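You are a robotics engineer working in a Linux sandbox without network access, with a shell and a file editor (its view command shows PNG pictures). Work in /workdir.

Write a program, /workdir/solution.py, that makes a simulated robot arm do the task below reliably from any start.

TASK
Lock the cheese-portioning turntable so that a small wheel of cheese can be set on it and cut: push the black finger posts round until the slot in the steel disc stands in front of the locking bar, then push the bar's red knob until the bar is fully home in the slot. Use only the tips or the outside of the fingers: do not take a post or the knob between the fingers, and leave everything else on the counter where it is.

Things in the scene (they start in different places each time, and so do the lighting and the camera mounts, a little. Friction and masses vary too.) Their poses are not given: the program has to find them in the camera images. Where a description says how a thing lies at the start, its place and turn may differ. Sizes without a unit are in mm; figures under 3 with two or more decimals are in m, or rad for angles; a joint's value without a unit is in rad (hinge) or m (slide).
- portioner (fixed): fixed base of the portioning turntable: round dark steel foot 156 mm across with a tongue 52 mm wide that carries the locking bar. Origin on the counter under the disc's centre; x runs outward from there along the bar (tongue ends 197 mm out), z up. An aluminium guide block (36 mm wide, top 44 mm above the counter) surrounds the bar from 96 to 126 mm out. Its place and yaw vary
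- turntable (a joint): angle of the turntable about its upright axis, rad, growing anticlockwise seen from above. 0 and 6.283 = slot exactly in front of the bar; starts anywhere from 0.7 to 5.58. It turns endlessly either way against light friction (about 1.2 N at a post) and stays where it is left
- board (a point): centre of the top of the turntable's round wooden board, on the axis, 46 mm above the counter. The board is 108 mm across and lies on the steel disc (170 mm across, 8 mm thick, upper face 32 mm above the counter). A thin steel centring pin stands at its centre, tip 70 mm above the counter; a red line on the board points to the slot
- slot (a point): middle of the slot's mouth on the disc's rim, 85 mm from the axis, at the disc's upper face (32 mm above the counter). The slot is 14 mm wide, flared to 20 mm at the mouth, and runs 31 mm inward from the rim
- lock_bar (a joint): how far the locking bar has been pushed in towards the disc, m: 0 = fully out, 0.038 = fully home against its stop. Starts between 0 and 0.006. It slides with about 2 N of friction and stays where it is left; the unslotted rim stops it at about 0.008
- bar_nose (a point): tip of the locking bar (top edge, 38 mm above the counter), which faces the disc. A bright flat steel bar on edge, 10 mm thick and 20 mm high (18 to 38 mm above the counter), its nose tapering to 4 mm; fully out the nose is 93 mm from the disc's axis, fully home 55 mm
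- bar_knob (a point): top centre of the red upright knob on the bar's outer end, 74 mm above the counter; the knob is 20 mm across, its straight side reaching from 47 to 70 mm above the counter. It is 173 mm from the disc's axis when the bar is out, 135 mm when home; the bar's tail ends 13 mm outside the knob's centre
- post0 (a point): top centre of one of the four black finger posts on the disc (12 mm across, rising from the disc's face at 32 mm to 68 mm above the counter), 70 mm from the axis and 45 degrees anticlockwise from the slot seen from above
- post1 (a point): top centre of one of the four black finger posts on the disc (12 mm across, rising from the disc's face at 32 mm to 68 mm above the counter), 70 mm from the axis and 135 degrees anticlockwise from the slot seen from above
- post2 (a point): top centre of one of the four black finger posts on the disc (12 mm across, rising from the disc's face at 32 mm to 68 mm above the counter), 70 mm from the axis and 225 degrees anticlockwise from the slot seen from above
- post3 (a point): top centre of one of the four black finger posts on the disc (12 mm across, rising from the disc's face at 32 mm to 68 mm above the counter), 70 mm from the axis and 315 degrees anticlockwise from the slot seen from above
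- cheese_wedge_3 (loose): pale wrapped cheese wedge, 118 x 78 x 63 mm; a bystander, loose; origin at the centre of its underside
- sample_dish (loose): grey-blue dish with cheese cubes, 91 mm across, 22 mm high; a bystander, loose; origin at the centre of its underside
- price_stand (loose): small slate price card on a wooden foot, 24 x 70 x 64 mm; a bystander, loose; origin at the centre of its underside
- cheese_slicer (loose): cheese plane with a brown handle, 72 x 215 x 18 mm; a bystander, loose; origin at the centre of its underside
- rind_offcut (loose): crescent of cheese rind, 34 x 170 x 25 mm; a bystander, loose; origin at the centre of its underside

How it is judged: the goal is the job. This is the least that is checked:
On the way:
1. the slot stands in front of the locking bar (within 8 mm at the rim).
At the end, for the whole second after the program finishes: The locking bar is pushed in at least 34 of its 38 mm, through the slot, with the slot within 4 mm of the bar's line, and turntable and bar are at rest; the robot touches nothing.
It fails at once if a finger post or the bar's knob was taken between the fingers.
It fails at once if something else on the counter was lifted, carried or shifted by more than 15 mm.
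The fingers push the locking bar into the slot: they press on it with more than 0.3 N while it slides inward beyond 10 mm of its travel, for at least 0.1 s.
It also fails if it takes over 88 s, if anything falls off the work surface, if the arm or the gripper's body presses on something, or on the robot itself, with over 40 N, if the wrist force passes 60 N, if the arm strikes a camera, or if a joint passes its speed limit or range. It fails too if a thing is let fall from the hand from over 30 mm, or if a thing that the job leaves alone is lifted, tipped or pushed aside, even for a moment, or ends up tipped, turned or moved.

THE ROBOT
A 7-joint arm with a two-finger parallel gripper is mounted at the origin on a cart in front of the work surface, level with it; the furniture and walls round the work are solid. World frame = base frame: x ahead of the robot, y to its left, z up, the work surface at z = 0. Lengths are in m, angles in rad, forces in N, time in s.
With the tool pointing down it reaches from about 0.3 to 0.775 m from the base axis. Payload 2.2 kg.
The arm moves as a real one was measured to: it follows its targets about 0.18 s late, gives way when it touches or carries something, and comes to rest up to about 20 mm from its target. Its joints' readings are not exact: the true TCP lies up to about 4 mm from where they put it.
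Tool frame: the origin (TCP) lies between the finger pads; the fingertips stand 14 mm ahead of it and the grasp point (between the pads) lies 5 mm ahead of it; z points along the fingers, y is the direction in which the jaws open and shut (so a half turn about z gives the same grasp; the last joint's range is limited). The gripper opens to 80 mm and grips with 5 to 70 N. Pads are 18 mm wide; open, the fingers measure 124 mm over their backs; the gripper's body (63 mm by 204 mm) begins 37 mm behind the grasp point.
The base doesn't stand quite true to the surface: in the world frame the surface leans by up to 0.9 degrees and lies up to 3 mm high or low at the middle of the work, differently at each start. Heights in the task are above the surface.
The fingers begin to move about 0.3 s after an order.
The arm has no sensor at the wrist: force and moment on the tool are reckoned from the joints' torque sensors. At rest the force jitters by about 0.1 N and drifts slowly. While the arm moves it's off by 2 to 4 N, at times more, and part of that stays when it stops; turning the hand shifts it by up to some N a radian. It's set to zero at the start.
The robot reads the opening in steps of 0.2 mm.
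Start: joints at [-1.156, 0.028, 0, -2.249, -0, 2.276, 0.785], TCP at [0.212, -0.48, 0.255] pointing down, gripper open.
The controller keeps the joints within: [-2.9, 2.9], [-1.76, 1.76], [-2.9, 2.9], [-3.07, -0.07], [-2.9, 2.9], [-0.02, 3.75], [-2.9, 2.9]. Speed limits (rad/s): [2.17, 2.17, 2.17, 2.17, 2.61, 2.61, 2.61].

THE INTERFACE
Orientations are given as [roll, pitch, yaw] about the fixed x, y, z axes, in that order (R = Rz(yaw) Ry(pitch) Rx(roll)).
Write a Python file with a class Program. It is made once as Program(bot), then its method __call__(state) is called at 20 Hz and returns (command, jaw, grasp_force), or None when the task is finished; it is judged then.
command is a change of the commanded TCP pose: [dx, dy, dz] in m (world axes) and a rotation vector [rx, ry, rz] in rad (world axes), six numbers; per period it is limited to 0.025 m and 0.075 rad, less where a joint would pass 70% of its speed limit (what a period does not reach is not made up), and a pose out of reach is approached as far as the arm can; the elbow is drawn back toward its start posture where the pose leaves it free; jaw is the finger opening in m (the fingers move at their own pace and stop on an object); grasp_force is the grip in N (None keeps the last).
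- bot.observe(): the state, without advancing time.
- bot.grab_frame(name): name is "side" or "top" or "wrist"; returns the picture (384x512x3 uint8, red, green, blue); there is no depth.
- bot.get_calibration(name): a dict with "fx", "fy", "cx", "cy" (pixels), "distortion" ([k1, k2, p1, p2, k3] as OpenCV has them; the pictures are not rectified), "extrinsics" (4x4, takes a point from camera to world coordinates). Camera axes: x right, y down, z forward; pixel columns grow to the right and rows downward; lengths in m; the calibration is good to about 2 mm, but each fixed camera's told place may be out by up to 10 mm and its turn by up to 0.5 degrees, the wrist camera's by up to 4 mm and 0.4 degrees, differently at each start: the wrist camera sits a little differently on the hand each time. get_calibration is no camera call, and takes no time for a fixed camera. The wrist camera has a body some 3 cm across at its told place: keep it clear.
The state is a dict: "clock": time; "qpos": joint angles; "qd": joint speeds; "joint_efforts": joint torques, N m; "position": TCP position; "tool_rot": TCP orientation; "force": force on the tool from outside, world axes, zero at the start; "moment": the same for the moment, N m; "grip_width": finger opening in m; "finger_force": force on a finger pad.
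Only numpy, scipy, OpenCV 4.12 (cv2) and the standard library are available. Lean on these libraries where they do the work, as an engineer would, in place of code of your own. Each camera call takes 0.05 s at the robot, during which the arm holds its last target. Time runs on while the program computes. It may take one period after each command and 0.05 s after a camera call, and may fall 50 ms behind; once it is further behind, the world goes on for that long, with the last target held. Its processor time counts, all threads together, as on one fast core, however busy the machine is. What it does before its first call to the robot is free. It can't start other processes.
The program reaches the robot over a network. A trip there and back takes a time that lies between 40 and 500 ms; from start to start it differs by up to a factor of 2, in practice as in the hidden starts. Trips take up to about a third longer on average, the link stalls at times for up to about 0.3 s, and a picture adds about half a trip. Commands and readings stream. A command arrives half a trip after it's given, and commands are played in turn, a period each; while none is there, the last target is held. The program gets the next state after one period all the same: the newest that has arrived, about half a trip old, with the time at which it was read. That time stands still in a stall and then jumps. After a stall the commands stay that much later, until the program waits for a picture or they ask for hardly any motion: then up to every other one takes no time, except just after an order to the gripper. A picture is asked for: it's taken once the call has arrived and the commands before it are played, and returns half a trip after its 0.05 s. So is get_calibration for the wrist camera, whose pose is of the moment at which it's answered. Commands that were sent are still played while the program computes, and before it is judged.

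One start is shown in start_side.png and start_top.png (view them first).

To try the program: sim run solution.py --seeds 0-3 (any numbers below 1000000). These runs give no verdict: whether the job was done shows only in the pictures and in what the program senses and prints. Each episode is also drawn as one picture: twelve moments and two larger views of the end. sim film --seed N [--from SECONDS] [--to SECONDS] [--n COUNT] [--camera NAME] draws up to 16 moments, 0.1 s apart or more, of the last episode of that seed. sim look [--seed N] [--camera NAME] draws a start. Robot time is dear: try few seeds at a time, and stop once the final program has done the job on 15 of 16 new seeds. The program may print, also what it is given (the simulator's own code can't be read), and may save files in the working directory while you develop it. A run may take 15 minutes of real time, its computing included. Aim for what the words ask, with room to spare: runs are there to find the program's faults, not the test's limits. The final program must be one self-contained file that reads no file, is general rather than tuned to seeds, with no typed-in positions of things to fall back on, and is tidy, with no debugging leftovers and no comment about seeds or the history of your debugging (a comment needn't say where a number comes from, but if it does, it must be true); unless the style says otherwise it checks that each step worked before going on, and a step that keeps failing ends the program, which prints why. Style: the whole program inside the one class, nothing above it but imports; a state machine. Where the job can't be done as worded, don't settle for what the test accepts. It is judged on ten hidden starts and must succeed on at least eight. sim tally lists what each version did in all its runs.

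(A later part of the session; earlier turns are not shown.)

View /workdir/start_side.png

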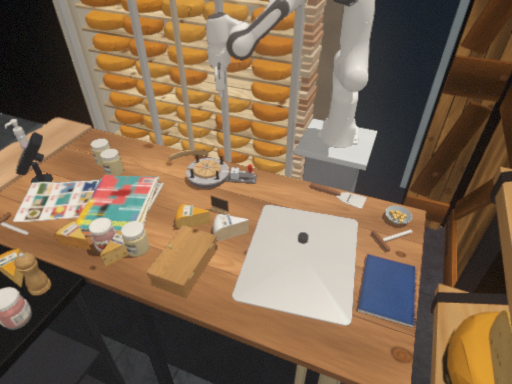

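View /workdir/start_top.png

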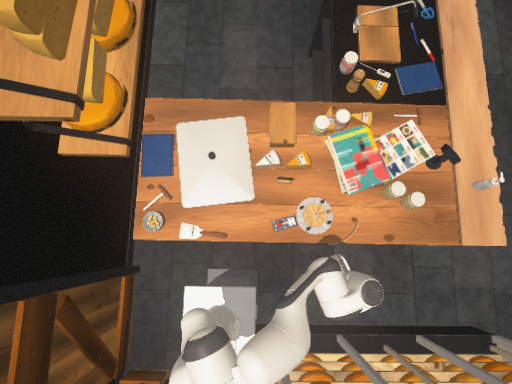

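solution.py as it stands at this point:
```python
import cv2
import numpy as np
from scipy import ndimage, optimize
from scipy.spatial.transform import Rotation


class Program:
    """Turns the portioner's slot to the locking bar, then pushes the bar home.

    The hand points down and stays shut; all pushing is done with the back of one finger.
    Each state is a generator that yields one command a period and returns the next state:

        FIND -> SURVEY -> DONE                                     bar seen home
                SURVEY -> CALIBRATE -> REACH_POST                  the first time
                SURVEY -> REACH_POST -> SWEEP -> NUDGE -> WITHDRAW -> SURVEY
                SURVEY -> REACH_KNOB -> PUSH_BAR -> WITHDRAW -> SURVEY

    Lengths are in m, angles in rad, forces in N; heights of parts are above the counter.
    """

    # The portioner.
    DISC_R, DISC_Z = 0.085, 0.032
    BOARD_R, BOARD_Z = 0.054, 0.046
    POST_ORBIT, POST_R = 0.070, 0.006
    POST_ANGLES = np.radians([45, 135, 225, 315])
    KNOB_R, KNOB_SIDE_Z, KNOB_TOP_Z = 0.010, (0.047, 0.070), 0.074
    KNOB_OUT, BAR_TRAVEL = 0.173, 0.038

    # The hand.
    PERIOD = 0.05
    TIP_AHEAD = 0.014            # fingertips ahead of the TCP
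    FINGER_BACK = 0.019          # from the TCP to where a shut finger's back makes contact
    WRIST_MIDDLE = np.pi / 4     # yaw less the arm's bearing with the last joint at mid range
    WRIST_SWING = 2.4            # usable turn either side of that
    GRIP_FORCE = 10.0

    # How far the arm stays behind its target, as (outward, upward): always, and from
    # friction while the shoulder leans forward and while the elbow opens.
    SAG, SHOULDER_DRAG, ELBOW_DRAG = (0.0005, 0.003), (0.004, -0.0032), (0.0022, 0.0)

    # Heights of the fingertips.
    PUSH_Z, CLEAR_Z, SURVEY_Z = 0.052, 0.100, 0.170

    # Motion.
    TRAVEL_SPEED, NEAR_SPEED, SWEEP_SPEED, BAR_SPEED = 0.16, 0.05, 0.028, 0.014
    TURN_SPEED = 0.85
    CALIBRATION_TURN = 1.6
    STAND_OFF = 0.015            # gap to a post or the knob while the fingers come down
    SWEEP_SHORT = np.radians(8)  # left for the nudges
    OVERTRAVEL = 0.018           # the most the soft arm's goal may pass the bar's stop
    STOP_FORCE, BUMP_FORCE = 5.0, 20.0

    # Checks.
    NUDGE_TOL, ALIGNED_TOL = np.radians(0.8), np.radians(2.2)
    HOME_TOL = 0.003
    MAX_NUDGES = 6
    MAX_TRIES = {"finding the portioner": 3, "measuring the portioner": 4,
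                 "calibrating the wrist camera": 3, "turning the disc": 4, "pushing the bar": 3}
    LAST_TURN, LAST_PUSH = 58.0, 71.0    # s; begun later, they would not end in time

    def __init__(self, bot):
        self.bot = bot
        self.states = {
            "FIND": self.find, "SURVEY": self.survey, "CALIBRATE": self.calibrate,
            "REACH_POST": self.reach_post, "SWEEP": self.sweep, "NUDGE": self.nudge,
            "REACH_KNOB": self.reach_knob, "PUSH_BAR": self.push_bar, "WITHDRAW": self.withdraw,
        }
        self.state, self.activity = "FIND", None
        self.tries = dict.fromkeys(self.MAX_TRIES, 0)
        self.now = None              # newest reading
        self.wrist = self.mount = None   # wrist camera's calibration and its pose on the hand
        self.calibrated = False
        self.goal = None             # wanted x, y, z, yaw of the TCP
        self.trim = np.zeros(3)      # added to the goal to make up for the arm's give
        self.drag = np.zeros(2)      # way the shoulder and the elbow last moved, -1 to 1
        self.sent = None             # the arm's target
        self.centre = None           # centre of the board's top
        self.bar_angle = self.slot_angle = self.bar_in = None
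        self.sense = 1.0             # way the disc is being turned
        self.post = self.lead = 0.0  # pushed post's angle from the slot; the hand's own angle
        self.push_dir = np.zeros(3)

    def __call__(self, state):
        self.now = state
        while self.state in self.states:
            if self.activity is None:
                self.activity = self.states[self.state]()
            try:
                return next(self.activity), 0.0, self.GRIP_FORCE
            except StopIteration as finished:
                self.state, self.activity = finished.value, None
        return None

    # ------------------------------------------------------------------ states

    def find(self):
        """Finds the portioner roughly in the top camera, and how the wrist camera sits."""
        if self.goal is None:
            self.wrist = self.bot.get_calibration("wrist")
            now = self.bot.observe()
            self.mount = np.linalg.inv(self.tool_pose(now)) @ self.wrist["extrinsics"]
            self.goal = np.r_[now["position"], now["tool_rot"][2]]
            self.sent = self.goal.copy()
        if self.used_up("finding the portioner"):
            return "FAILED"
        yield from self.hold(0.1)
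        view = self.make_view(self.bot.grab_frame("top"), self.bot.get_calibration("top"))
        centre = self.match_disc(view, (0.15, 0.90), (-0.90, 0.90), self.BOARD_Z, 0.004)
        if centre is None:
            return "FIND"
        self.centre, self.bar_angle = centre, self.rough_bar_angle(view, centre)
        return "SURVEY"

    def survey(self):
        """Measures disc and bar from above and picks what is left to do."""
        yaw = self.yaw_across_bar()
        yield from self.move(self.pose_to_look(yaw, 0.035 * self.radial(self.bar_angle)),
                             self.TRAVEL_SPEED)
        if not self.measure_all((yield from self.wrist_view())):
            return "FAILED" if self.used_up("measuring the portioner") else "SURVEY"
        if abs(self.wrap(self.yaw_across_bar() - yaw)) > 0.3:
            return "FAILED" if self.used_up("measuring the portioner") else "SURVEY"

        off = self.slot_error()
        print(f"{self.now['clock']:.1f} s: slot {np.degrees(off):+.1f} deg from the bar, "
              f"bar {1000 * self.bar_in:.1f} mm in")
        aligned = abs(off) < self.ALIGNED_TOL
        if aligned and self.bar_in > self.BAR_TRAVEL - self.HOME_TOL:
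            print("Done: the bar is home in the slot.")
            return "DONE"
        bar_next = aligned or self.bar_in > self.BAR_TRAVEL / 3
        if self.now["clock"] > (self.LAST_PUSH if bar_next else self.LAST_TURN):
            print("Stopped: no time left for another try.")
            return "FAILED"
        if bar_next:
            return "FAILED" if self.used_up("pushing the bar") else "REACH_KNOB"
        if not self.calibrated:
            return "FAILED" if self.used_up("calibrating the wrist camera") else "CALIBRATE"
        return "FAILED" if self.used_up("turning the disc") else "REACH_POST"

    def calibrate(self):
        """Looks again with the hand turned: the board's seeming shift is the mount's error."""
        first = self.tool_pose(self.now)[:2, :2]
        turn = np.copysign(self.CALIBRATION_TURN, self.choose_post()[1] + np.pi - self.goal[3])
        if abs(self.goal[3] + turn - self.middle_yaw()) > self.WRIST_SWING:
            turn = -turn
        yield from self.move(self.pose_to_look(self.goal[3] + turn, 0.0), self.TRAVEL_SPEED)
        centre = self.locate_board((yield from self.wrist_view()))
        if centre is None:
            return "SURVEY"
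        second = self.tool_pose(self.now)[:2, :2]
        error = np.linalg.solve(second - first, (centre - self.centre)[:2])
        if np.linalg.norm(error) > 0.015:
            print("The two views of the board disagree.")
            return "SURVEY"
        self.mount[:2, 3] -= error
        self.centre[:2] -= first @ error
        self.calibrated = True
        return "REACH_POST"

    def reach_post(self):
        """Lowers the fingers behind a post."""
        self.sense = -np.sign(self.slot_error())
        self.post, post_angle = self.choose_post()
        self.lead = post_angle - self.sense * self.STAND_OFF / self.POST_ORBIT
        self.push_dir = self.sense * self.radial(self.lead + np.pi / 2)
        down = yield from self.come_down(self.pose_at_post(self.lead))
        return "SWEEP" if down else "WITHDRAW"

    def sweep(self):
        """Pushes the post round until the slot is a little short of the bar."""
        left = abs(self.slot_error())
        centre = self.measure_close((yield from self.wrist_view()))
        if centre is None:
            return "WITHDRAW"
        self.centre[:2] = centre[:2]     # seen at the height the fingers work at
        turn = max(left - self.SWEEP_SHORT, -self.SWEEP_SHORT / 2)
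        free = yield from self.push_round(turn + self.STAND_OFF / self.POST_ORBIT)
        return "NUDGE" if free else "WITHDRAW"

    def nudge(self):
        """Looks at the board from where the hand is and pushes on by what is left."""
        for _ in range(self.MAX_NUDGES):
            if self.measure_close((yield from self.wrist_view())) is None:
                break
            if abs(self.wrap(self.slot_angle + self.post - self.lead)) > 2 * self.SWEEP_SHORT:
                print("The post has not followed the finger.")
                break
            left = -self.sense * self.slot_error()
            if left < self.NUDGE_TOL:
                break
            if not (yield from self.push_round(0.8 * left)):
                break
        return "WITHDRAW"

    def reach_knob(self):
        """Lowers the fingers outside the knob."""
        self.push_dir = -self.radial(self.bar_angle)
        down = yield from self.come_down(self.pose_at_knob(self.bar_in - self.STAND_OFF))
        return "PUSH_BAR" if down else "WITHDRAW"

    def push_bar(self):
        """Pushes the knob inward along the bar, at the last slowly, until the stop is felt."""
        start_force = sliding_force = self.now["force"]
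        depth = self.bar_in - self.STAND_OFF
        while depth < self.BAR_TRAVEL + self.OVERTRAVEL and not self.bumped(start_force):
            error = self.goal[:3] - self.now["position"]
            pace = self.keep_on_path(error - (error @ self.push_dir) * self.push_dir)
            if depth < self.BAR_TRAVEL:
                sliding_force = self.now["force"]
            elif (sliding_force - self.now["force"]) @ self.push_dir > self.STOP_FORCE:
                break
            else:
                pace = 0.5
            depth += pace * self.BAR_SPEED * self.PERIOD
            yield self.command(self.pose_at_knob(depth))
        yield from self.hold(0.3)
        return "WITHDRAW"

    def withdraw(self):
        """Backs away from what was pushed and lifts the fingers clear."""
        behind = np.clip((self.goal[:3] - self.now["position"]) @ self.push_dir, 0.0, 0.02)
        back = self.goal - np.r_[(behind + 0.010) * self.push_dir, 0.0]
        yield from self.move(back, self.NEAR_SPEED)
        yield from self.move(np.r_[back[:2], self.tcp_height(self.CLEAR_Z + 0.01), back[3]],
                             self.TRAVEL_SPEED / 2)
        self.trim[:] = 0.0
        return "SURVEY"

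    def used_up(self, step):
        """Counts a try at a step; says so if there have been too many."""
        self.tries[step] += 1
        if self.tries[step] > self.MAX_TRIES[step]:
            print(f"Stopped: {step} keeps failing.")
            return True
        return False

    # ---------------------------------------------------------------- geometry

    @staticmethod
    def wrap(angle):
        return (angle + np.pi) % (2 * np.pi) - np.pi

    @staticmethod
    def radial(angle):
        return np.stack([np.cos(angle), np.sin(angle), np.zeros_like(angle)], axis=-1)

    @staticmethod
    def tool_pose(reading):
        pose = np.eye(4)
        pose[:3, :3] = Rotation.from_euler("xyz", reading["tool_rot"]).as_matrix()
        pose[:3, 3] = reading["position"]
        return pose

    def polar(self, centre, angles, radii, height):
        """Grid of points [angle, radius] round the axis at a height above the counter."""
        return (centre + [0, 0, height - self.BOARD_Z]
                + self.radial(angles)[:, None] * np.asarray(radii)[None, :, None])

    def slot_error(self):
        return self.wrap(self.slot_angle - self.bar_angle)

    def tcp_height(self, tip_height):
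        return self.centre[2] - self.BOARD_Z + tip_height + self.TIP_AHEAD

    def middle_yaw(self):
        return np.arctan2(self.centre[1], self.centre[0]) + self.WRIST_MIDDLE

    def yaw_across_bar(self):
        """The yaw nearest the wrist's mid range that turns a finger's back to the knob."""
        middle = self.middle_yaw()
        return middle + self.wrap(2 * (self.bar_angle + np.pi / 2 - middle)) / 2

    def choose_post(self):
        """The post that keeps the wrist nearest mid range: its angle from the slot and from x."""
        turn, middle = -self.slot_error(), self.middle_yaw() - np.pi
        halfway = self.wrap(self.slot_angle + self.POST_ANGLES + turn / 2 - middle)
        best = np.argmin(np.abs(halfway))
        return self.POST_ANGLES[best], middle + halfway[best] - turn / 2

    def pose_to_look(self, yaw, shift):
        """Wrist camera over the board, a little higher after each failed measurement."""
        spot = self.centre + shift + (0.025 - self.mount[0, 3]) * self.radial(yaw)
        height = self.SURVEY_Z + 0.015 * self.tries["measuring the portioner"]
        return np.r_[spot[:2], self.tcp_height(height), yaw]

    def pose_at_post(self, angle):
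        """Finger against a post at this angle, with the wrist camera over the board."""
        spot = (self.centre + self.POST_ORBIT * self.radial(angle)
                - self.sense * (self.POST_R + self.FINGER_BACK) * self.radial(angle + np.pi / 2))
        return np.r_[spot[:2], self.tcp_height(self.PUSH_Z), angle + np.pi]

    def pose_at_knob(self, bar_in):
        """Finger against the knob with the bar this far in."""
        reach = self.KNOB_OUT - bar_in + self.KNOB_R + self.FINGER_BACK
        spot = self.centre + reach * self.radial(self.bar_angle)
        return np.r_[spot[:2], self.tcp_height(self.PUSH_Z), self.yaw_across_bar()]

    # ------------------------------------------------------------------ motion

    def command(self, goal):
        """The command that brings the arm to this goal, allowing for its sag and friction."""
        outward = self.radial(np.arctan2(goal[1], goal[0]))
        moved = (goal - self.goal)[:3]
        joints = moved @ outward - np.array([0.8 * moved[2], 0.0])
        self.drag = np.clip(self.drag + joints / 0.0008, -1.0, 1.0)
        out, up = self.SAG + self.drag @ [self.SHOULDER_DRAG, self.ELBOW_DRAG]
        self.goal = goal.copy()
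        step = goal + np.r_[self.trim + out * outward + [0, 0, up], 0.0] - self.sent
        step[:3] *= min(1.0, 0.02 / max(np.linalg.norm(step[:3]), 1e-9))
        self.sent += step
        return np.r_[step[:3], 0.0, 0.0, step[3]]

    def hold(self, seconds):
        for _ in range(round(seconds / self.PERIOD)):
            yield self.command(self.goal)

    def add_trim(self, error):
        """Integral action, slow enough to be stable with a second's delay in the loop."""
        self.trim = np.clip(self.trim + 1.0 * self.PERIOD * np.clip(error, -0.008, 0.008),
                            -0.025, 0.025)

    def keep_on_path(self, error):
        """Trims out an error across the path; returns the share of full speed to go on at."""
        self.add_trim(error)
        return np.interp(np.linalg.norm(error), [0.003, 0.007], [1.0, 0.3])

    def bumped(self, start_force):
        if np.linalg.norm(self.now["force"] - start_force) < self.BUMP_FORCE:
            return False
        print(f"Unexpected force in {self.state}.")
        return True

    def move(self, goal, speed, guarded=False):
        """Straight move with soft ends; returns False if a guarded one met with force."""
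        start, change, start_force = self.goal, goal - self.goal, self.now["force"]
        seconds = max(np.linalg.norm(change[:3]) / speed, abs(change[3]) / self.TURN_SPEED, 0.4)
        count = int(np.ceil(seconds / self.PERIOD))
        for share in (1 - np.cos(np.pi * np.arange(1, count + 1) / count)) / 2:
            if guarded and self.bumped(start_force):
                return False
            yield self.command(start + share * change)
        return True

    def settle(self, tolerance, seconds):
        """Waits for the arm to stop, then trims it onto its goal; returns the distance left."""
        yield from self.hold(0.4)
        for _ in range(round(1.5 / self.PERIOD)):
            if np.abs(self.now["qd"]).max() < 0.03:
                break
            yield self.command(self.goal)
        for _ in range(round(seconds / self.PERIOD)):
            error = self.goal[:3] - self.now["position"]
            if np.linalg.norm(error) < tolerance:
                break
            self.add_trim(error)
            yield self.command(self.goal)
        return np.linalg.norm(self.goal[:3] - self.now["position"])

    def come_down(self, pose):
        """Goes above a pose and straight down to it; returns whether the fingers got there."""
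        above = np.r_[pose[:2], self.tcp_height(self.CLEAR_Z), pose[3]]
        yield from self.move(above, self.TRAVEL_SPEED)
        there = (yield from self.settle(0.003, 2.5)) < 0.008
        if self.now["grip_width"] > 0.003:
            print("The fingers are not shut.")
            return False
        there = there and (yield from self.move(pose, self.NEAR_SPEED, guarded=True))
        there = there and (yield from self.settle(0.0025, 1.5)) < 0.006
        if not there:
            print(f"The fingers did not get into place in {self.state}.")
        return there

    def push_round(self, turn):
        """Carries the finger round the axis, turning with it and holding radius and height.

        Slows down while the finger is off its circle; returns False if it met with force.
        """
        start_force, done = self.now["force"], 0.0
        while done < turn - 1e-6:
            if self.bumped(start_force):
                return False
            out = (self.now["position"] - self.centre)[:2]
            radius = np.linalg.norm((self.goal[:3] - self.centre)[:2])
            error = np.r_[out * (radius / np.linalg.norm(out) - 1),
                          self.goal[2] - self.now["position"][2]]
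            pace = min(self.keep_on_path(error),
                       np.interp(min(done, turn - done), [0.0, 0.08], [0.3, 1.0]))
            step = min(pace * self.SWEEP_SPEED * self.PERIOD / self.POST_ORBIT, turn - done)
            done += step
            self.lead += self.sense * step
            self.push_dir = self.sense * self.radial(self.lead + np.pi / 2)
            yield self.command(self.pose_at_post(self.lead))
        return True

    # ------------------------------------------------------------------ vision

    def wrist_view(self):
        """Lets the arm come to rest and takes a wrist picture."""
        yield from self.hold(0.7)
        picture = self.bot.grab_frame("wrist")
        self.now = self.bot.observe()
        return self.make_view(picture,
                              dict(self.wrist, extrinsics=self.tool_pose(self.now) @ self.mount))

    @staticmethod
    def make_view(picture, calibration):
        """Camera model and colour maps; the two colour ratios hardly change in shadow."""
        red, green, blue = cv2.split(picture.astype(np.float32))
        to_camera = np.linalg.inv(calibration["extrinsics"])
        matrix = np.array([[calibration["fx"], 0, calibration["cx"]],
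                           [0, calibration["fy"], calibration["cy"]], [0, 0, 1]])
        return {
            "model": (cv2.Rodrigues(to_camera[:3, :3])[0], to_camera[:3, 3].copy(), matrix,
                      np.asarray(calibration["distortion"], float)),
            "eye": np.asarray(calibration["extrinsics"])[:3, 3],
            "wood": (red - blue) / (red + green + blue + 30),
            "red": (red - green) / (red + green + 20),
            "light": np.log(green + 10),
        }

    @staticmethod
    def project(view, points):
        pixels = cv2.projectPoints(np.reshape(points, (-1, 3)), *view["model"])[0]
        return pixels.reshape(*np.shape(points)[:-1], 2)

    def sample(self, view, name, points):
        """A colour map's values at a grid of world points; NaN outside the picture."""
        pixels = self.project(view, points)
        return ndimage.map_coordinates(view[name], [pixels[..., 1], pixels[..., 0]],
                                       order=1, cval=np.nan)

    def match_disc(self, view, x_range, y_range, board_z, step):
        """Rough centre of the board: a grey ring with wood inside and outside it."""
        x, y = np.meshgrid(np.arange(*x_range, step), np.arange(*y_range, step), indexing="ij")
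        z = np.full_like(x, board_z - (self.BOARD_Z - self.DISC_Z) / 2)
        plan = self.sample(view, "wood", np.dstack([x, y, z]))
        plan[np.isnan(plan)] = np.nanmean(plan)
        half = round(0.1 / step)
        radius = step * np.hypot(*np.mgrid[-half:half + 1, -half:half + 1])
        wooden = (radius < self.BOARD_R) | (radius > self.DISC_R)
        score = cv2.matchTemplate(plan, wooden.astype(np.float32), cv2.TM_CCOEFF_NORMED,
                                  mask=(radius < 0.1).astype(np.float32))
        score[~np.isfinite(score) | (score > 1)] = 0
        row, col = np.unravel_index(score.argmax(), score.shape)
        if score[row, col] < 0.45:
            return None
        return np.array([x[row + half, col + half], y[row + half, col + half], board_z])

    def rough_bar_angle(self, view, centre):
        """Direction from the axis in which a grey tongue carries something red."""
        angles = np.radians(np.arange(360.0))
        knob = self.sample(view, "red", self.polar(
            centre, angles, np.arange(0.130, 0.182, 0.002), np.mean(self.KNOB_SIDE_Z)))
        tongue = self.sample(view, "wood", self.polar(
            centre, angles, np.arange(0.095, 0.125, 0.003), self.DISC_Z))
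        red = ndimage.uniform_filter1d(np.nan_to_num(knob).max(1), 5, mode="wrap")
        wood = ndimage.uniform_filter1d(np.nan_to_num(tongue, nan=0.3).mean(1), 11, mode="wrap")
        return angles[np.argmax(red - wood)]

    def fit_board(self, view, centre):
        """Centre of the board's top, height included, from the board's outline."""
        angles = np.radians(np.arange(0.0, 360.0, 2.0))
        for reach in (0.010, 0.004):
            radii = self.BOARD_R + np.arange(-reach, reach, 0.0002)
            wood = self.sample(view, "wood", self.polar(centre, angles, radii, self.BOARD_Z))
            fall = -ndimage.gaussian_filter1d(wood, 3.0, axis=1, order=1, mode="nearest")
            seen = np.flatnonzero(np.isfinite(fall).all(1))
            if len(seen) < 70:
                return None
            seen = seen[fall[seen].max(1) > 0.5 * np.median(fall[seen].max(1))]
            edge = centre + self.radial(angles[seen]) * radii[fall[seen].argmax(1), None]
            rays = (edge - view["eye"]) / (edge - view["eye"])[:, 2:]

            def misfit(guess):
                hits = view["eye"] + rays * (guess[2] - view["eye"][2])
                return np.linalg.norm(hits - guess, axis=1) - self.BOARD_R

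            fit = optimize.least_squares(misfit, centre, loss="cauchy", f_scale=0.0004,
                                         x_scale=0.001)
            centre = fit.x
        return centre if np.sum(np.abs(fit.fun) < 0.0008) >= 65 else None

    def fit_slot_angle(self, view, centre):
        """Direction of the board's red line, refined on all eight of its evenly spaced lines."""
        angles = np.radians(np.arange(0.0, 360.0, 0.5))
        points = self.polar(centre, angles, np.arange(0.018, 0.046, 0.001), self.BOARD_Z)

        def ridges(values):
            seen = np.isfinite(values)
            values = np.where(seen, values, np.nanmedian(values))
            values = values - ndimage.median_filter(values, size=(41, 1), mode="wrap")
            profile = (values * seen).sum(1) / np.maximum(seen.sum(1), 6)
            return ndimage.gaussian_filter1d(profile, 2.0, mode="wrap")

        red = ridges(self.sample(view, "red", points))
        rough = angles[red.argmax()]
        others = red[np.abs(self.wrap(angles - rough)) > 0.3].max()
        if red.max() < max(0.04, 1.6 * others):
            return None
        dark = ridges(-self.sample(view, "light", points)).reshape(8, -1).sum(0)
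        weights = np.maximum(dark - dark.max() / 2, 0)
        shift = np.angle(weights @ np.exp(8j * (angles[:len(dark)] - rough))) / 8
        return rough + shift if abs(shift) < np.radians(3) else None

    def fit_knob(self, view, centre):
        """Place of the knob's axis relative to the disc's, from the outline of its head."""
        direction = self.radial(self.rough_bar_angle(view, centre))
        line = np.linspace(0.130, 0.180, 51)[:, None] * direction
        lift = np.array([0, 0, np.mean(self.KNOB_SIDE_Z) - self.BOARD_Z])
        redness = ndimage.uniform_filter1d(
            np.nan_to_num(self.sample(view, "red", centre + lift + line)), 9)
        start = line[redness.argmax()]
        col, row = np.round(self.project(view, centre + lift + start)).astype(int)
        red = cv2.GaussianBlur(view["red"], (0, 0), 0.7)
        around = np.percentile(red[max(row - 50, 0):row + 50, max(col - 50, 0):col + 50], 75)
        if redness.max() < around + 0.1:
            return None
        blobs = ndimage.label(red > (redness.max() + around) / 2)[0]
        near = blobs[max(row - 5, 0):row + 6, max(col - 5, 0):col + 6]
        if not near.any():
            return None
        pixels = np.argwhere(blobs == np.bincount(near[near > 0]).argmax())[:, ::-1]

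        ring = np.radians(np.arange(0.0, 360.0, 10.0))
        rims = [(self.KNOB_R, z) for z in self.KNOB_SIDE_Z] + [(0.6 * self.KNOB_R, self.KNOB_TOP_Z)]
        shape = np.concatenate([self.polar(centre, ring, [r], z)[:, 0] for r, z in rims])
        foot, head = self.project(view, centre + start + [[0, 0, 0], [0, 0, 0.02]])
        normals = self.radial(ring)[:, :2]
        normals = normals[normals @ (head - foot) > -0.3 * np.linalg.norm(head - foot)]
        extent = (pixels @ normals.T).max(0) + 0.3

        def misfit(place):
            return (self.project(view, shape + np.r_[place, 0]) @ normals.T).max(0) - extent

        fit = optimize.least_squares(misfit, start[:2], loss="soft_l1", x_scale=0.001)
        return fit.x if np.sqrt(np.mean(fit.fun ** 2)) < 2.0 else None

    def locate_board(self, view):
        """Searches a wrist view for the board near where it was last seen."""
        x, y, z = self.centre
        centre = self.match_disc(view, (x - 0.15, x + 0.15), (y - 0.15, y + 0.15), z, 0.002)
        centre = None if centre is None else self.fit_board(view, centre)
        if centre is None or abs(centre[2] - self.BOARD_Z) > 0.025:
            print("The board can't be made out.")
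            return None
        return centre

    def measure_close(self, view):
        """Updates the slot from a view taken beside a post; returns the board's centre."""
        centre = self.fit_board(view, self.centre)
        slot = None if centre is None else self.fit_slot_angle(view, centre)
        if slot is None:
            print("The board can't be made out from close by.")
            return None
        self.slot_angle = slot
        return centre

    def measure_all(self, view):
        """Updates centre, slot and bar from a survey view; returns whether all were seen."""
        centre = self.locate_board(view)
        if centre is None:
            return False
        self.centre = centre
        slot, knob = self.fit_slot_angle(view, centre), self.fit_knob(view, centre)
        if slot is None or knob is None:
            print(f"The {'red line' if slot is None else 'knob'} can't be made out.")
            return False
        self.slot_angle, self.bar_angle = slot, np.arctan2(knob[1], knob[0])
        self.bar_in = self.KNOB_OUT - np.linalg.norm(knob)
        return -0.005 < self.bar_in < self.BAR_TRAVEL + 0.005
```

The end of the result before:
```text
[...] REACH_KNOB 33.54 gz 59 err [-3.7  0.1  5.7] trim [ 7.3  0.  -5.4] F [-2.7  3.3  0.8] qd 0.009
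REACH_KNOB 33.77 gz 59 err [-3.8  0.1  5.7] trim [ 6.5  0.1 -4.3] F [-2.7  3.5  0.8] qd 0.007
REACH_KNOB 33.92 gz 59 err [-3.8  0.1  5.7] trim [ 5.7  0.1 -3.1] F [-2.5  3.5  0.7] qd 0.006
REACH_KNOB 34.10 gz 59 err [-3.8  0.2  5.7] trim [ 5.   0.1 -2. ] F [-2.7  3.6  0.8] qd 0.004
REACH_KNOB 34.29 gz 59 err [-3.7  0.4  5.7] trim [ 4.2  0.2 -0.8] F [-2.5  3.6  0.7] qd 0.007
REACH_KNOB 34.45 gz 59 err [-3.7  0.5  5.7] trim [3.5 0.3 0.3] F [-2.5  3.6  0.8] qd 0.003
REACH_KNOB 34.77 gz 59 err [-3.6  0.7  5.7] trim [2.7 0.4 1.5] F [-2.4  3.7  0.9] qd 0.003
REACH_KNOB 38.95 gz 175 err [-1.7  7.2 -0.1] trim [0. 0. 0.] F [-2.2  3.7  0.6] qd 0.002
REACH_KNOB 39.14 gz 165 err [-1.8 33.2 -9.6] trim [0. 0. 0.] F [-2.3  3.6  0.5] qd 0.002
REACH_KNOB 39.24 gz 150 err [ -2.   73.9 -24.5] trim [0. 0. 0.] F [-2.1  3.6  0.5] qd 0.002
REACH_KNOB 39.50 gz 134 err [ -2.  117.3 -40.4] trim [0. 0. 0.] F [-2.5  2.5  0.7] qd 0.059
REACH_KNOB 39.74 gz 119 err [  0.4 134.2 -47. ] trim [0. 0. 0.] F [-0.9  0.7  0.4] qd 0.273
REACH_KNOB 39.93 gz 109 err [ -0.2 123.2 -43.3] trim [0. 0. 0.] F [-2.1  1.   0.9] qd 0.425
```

```bash
cd /workdir; cat > ed5.py <<'E'
exec(open('ed.py').read().split("rep('''  ")[0])
rep('''        there = (yield from self.settle(0.003, 2.5)) < 0.008
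''','''        # Coarse up here: trim built up against a stuck joint is let loose on the way down.
        there = (yield from self.settle(0.009, 2.5)) < 0.012
''')
rep("self.settle(0.0025, 1.5)) < 0.006","self.settle(0.004, 2.5)) < 0.008")
open('solution.py','w').write(s)
E
python3 ed5.py; cat solution.py wrap.txt > dev.py; sim run dev.py --seeds 103;  sim run dev.py --seeds 101
```

```text
seed 103: ran (40.26 s, 0.35 s of it while the program computed)
  peaks (forces smoothed over 0.04 s; joint_speed as a share of its limit): {'wrist_N': 9.94, 'joint_speed': 0.52}
  printed:
    4.0 s: slot -80.1 deg from the bar, bar 0.1 mm in
      nudge 17.4 err -9.82 lead-post 1.8 [ 0.6 -0.6 -0.7]
      nudge 19.4 err -2.39 lead-post 2.2 [ 1.7  0.6 -0.5]
      nudge 21.0 err -0.77 lead-post 2.5 [ 1.6  0.6 -0.5]
    24.4 s: slot -0.9 deg from the bar, bar -0.5 mm in
    38.7 s: slot -0.9 deg from the bar, bar 37.1 mm in
    Done: the bar is home in the slot.
       SWEEP r err -1.8 3.8 z err -0.3 0.3
       NUDGE r err -2.1 0.4 z err -0.2 0.1
       stop r 167.7 goal 152.5 lat 4.9 mount [ 83.3   3.1 -78.7] centre [ 462. -310.   39.] q7 1.50
    d/r_318317.pkl
seed 103 drawn, picture: /workdir/pics/film_19_103.png
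1 run
seed 101: ran (46.62 s, 0.4 s of it while the program computed)
  peaks (forces smoothed over 0.04 s; joint_speed as a share of its limit): {'wrist_N': 10.84, 'joint_speed': 0.51}
  printed:
    4.5 s: slot -175.2 deg from the bar, bar 5.3 mm in
      nudge 22.2 err -13.02 lead-post 5.0 [ 0.3  0.8 -0.1]
      nudge 24.3 err -2.86 lead-post 5.3 [0.2 1.  0.2]
      nudge 25.8 err -0.73 lead-post 5.4 [0.1 0.9 0.2]
    31.3 s: slot -0.8 deg from the bar, bar 5.1 mm in
    45.0 s: slot -0.9 deg from the bar, bar 37.6 mm in
    Done: the bar is home in the slot.
       SWEEP r err -1.8 2.9 z err -1.3 1.1
       NUDGE r err 0.4 2.6 z err -1.4 0.1
       stop r 166.6 goal 145.7 lat 3.6 mount [ 83.2   4.4 -78.7] centre [ 517. -315.   42.] q7 2.36
    d/r_301211.pkl
seed 101 drawn, picture: /workdir/pics/film_20_101.png
1 run
```

```bash
cd /workdir; md5sum solution.py; sim run solution.py --seeds 200-203 | tee f1.txt
```

```text
faa380d165aa78705bf6932c2d247cc7  solution.py
seed 200: ran (44.15 s, 0.47 s of it while the program computed)
  peaks (forces smoothed over 0.04 s; joint_speed as a share of its limit): {'wrist_N': 10.26, 'joint_speed': 0.53}
  printed:
    4.0 s: slot -159.7 deg from the bar, bar 2.0 mm in
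    29.6 s: slot -0.1 deg from the bar, bar 2.1 mm in
    42.6 s: slot -0.2 deg from the bar, bar 36.8 mm in
    Done: the bar is home in the slot.
seed 201: ran (40.94 s, 0.37 s of it while the program computed)
  peaks (forces smoothed over 0.04 s; joint_speed as a share of its limit): {'wrist_N': 10.4, 'joint_speed': 0.53}
  printed:
    4.2 s: slot -128.6 deg from the bar, bar 2.0 mm in
    26.0 s: slot -0.6 deg from the bar, bar 1.6 mm in
    39.4 s: slot -0.7 deg from the bar, bar 36.8 mm in
    Done: the bar is home in the slot.
seed 202: ran (43.01 s, 0.52 s of it while the program computed)
  peaks (forces smoothed over 0.04 s; joint_speed as a share of its limit): {'wrist_N': 10.91, 'joint_speed': 0.49}
  printed:
    4.1 s: slot +124.2 deg from the bar, bar 1.6 mm in
    26.7 s: slot +0.2 deg from the bar, bar 1.2 mm in
    41.5 s: slot +0.2 deg from the bar, bar 37.1 mm in
    Done: the bar is home in the slot.
seed 203: ran (37.53 s, 0.39 s of it while the program computed)
  peaks (forces smoothed over 0.04 s; joint_speed as a share of its limit): {'wrist_N': 8.56, 'joint_speed': 0.5}
  printed:
    3.9 s: slot +101.6 deg from the bar, bar 5.1 mm in
    23.6 s: slot -0.2 deg from the bar, bar 4.4 mm in
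    36.0 s: slot -0.2 deg from the bar, bar 37.5 mm in
    Done: the bar is home in the slot.
seed 200 drawn, picture: /workdir/pics/film_24_200.png
seed 201 drawn, picture: /workdir/pics/film_24_201.png
seed 202 drawn, picture: /workdir/pics/film_24_202.png
seed 203 drawn, picture: /workdir/pics/film_24_203.png
4 run
```

```bash
cd /workdir; sim film --seed 200 --from 10 --to 41 --n 16 --camera wrist; sim run solution.py --seeds 204-207 | tee f2.txt
```

```text
picture: /workdir/pics/part_0_200.png
seed 204: ran (40.47 s, 0.53 s of it while the program computed)
  peaks (forces smoothed over 0.04 s; joint_speed as a share of its limit): {'wrist_N': 11.29, 'joint_speed': 0.56}
  printed:
    4.6 s: slot +43.0 deg from the bar, bar -0.6 mm in
    24.9 s: slot -1.2 deg from the bar, bar -0.6 mm in
    38.9 s: slot -1.1 deg from the bar, bar 36.6 mm in
    Done: the bar is home in the slot.
seed 205: ran (44.56 s, 0.88 s of it while the program computed)
  peaks (forces smoothed over 0.04 s; joint_speed as a share of its limit): {'wrist_N': 10.26, 'joint_speed': 0.49}
  printed:
    4.2 s: slot +157.2 deg from the bar, bar 0.5 mm in
    29.0 s: slot -0.1 deg from the bar, bar 0.1 mm in
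    43.0 s: slot -0.0 deg from the bar, bar 37.3 mm in
    Done: the bar is home in the slot.
seed 206: ran (38.18 s, 0.67 s of it while the program computed)
  peaks (forces smoothed over 0.04 s; joint_speed as a share of its limit): {'wrist_N': 10.45, 'joint_speed': 0.5}
  printed:
    3.9 s: slot +64.1 deg from the bar, bar 0.6 mm in
    22.6 s: slot -0.7 deg from the bar, bar 0.3 mm in
    36.7 s: slot -0.7 deg from the bar, bar 37.2 mm in
    Done: the bar is home in the slot.
seed 207: ran (44.87 s, 0.78 s of it while the program computed)
  peaks (forces smoothed over 0.04 s; joint_speed as a share of its limit): {'wrist_N': 11.72, 'joint_speed': 0.53}
  printed:
    4.4 s: slot -128.8 deg from the bar, bar 0.0 mm in
    28.3 s: slot -0.5 deg from the bar, bar 0.2 mm in
    43.4 s: slot -0.5 deg from the bar, bar 36.7 mm in
    Done: the bar is home in the slot.
seed 204 drawn, picture: /workdir/pics/film_28_204.png
seed 205 drawn, picture: /workdir/pics/film_28_205.png
seed 206 drawn, picture: /workdir/pics/film_28_206.png
seed 207 drawn, picture: /workdir/pics/film_28_207.png
4 run
```

View /workdir/pics/part_0_200.png

View /workdir/pics/film_28_205.png

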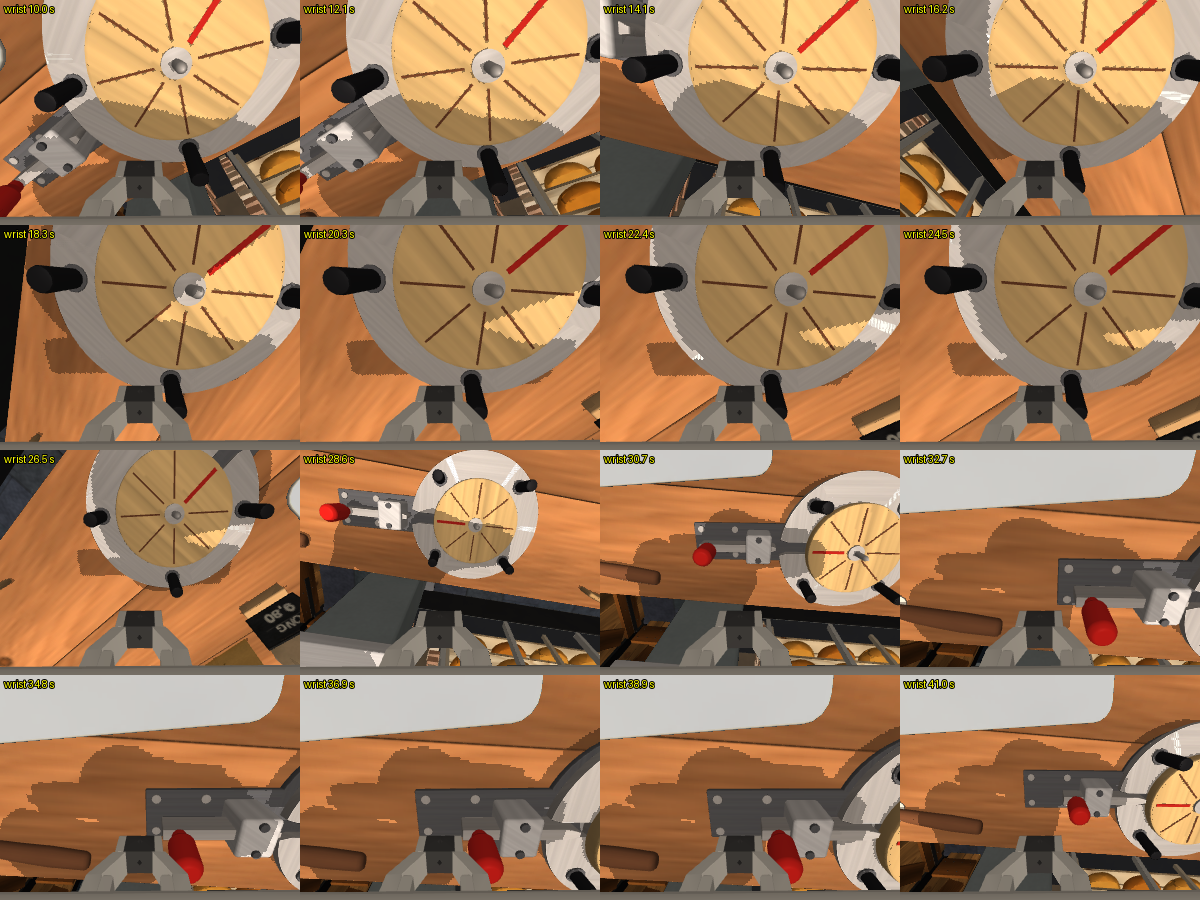

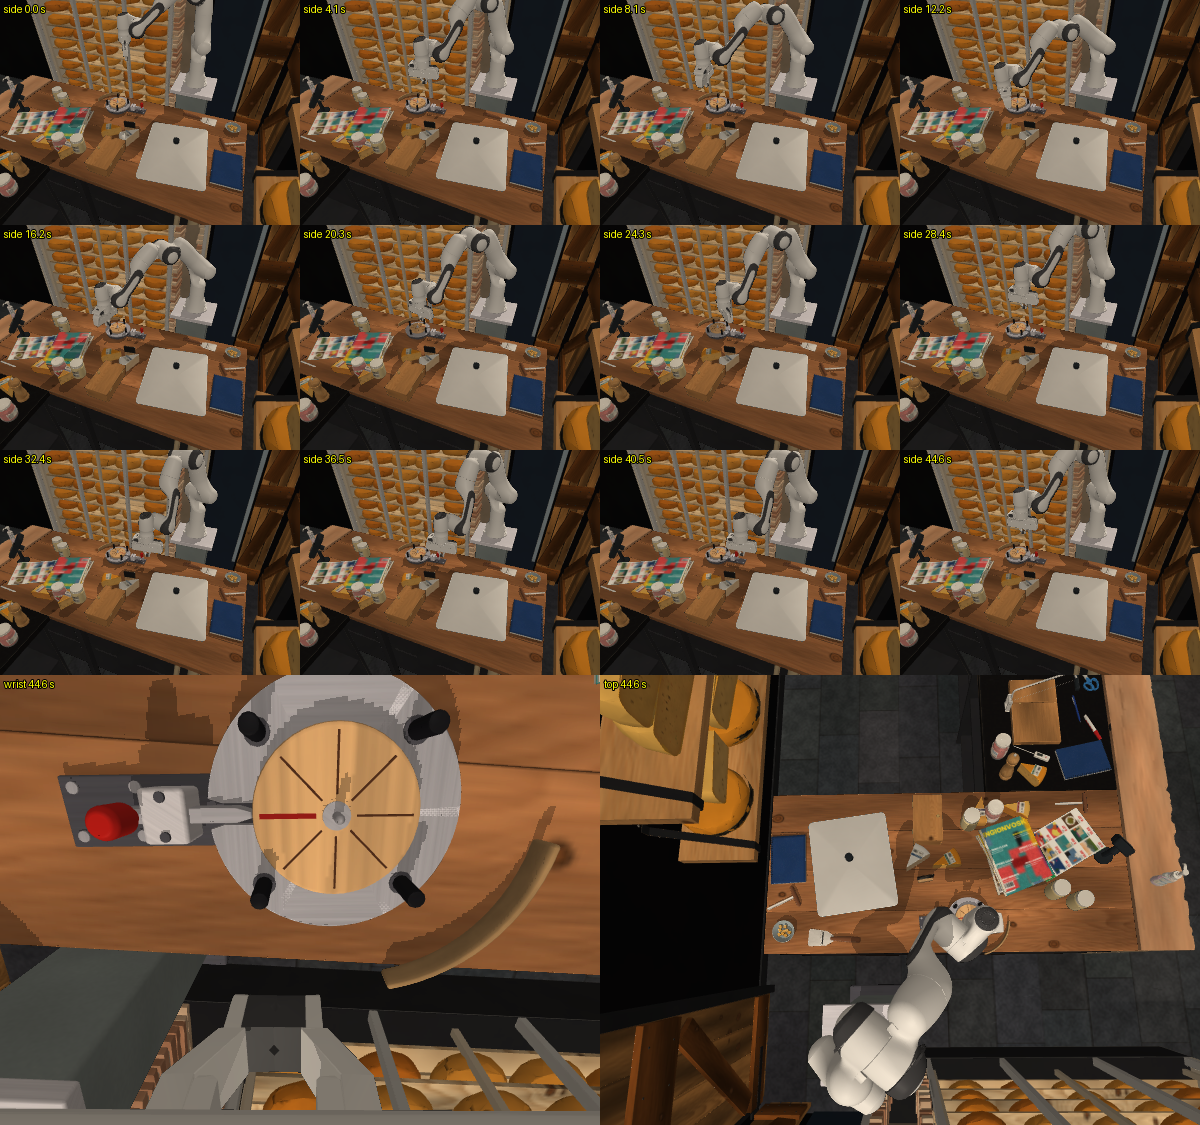

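```bash
cd /workdir; sim run solution.py --seeds 208-211 | tee f3.txt | grep -v drawn
```

```bash
cd /workdir; sim run solution.py --seeds 212-215 | tee f4.txt | grep -v drawn; python3 - <<'E'
import cv2,glob,numpy as np
im=[]
for s in range(200,216):
    a=cv2.imread(glob.glob(f'pics/film_*_{s}.png')[0])
    t=np.vstack([a[675:975,20:500][:260], cv2.resize(np.hstack([a[70:190,60:260],a[520:640,960:1160]]),(480,144))]); cv2.putText(t,str(s),(5,250),0,.7,(0,255,0),2); im.append(t)
cv2.imwrite('m.png',np.vstack([np.hstack(im[i:i+4]) for i in range(0,16,4)]))
E
```

View /workdir/m.png

```text
seed 208: ran (37.88 s, 0.68 s of it while the program computed)
  peaks (forces smoothed over 0.04 s; joint_speed as a share of its limit): {'wrist_N': 8.11, 'joint_speed': 0.48}
  printed:
    3.6 s: slot +83.1 deg from the bar, bar 2.5 mm in
    22.7 s: slot -0.1 deg from the bar, bar 2.2 mm in
    36.4 s: slot +0.0 deg from the bar, bar 37.0 mm in
    Done: the bar is home in the slot.
seed 209: ran (38.34 s, 0.66 s of it while the program computed)
  peaks (forces smoothed over 0.04 s; joint_speed as a share of its limit): {'wrist_N': 9.59, 'joint_speed': 0.54}
  printed:
    4.1 s: slot -49.0 deg from the bar, bar -0.7 mm in
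    23.8 s: slot -0.6 deg from the bar, bar -0.5 mm in
    36.8 s: slot -0.6 deg from the bar, bar 36.8 mm in
    Done: the bar is home in the slot.
seed 210: ran (37.95 s, 0.34 s of it while the program computed)
  peaks (forces smoothed over 0.04 s; joint_speed as a share of its limit): {'wrist_N': 9.86, 'joint_speed': 0.55}
  printed:
    3.8 s: slot +44.6 deg from the bar, bar 2.3 mm in
    22.6 s: slot -1.3 deg from the bar, bar 2.5 mm in
    36.5 s: slot -1.2 deg from the bar, bar 37.2 mm in
    Done: the bar is home in the slot.
seed 211: ran (42.63 s, 0.38 s of it while the program computed)
  peaks (forces smoothed over 0.04 s; joint_speed as a share of its limit): {'wrist_N': 9.77, 'joint_speed': 0.52}
  printed:
    3.8 s: slot -164.2 deg from the bar, bar 2.8 mm in
    28.4 s: slot -0.5 deg from the bar, bar 2.8 mm in
    41.1 s: slot -0.4 deg from the bar, bar 37.0 mm in
    Done: the bar is home in the slot.
4 run
```

```text
seed 212: ran (42.6 s, 0.31 s of it while the program computed)
  peaks (forces smoothed over 0.04 s; joint_speed as a share of its limit): {'wrist_N': 10.8, 'joint_speed': 0.51}
  printed:
    4.1 s: slot +150.5 deg from the bar, bar -0.1 mm in
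    26.8 s: slot -0.1 deg from the bar, bar -0.3 mm in
    41.2 s: slot -0.1 deg from the bar, bar 37.5 mm in
    Done: the bar is home in the slot.
seed 213: ran (41.99 s, 0.57 s of it while the program computed)
  peaks (forces smoothed over 0.04 s; joint_speed as a share of its limit): {'wrist_N': 9.42, 'joint_speed': 0.51}
  printed:
    4.3 s: slot +150.7 deg from the bar, bar 3.9 mm in
    27.4 s: slot -0.3 deg from the bar, bar 3.7 mm in
    40.4 s: slot -0.3 deg from the bar, bar 36.9 mm in
    Done: the bar is home in the slot.
seed 214: ran (42.97 s, 0.48 s of it while the program computed)
  peaks (forces smoothed over 0.04 s; joint_speed as a share of its limit): {'wrist_N': 9.12, 'joint_speed': 0.49}
  printed:
    3.5 s: slot +179.4 deg from the bar, bar -0.8 mm in
    28.2 s: slot +0.0 deg from the bar, bar -1.2 mm in
    41.5 s: slot +0.0 deg from the bar, bar 36.6 mm in
    Done: the bar is home in the slot.
seed 215: ran (48.16 s, 0.57 s of it while the program computed)
  peaks (forces smoothed over 0.04 s; joint_speed as a share of its limit): {'wrist_N': 11.51, 'joint_speed': 0.52}
  printed:
    4.3 s: slot -173.0 deg from the bar, bar 0.1 mm in
    31.1 s: slot -0.5 deg from the bar, bar -0.4 mm in
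    46.6 s: slot -0.5 deg from the bar, bar 37.3 mm in
    Done: the bar is home in the slot.
4 run
```

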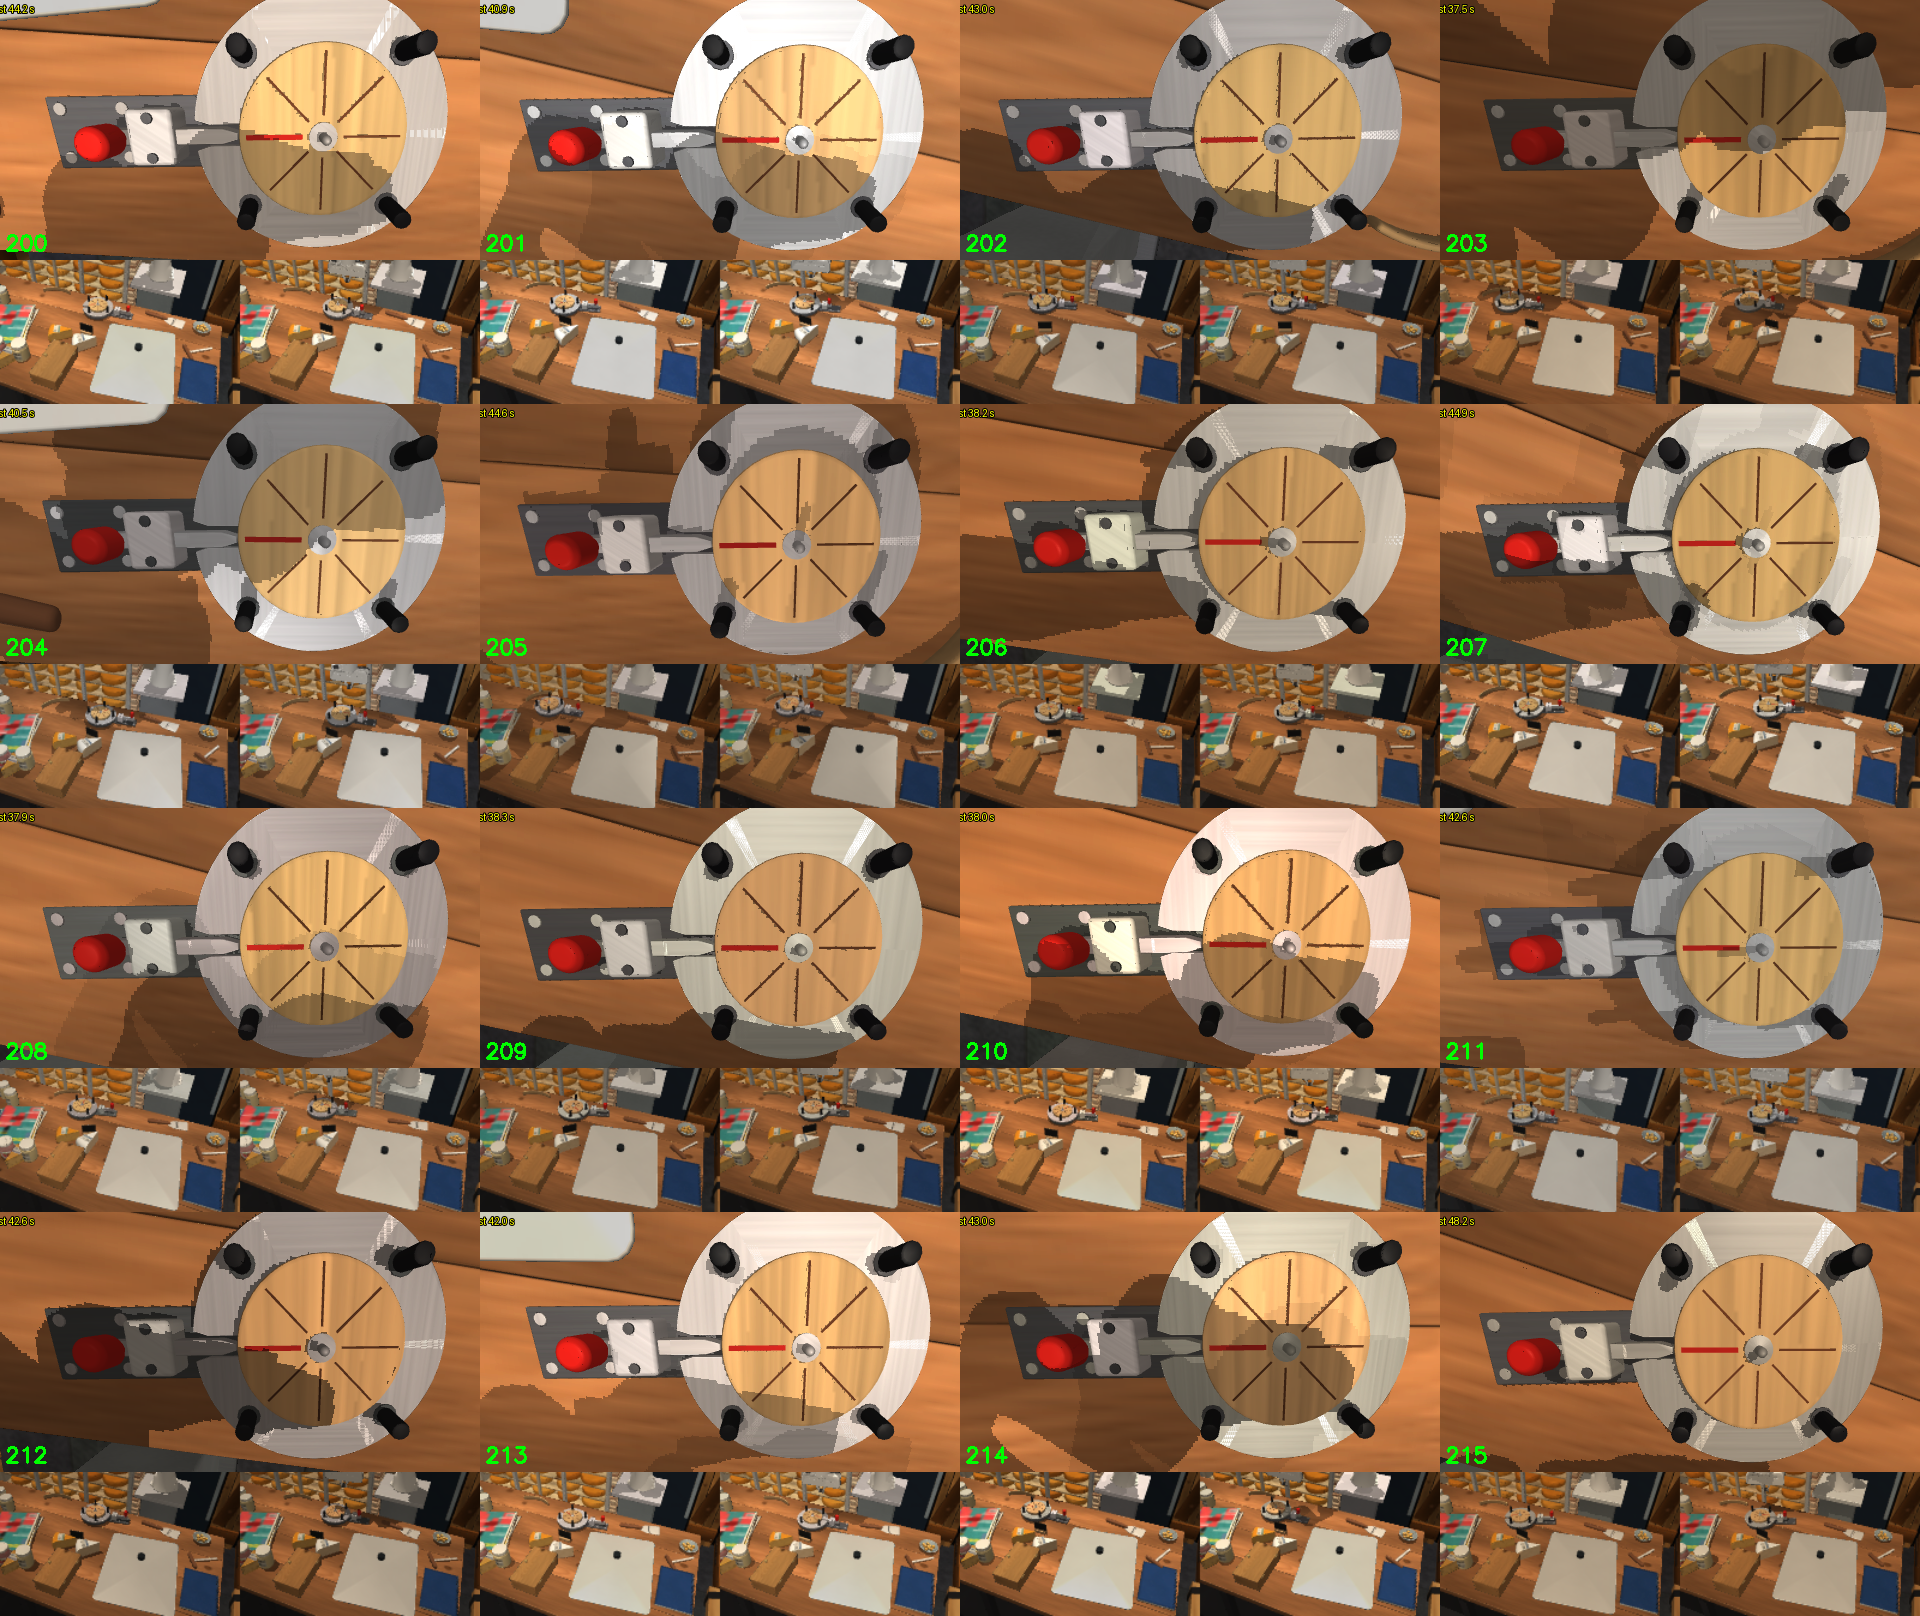

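```bash
cd /workdir; md5sum solution.py; sim tally; grep -nE "open\(|pickle|seed|imwrite" solution.py; rm -rf ed*.py t[0-9].py probe*.py dev.py wrap.txt o.txt f?.txt m.png d __pycache__; ls
```

```text
faa380d165aa78705bf6932c2d247cc7  solution.py
version 1, probe0.py: 1 runs, on seeds 1; peak wrist force 0 N, highest fall 0 mm, largest shift of a thing to be left alone 0 mm
version 2, probe1.py: 1 runs, on seeds 1; peak wrist force 1 N, highest fall 0 mm, largest shift of a thing to be left alone 0 mm
version 3, dev.py: 2 runs, on seeds 1-2; peak wrist force 20 N, highest fall 0 mm, largest shift of a thing to be left alone 0 mm
version 4, dev.py: 3 runs, on seeds 2-4; peak wrist force 10 N, highest fall 0 mm, largest shift of a thing to be left alone 0 mm
version 5, dev.py: 4 runs, on seeds 5-8; peak wrist force 11 N, highest fall 0 mm, largest shift of a thing to be left alone 0 mm
version 6, dev.py: 2 runs, on seeds 9-10; peak wrist force 11 N, highest fall 0 mm, largest shift of a thing to be left alone 0 mm
version 7, solution.py: 4 runs, on seeds 100-103; peak wrist force 11 N, highest fall 0 mm, largest shift of a thing to be left alone 0 mm
version 8, dev.py: 1 runs, on seeds 103; peak wrist force 2 N, highest fall 0 mm, largest shift of a thing to be left alone 0 mm
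version 9, dev.py: 2 runs, on seeds 101,103; peak wrist force 11 N, highest fall 0 mm, largest shift of a thing to be left alone 0 mm
version 10, solution.py as it stands: 16 runs, on seeds 200-215; peak wrist force 12 N, highest fall 0 mm, largest shift of a thing to be left alone 0 mm
pics
solution.py
start_side.png
start_top.png
```

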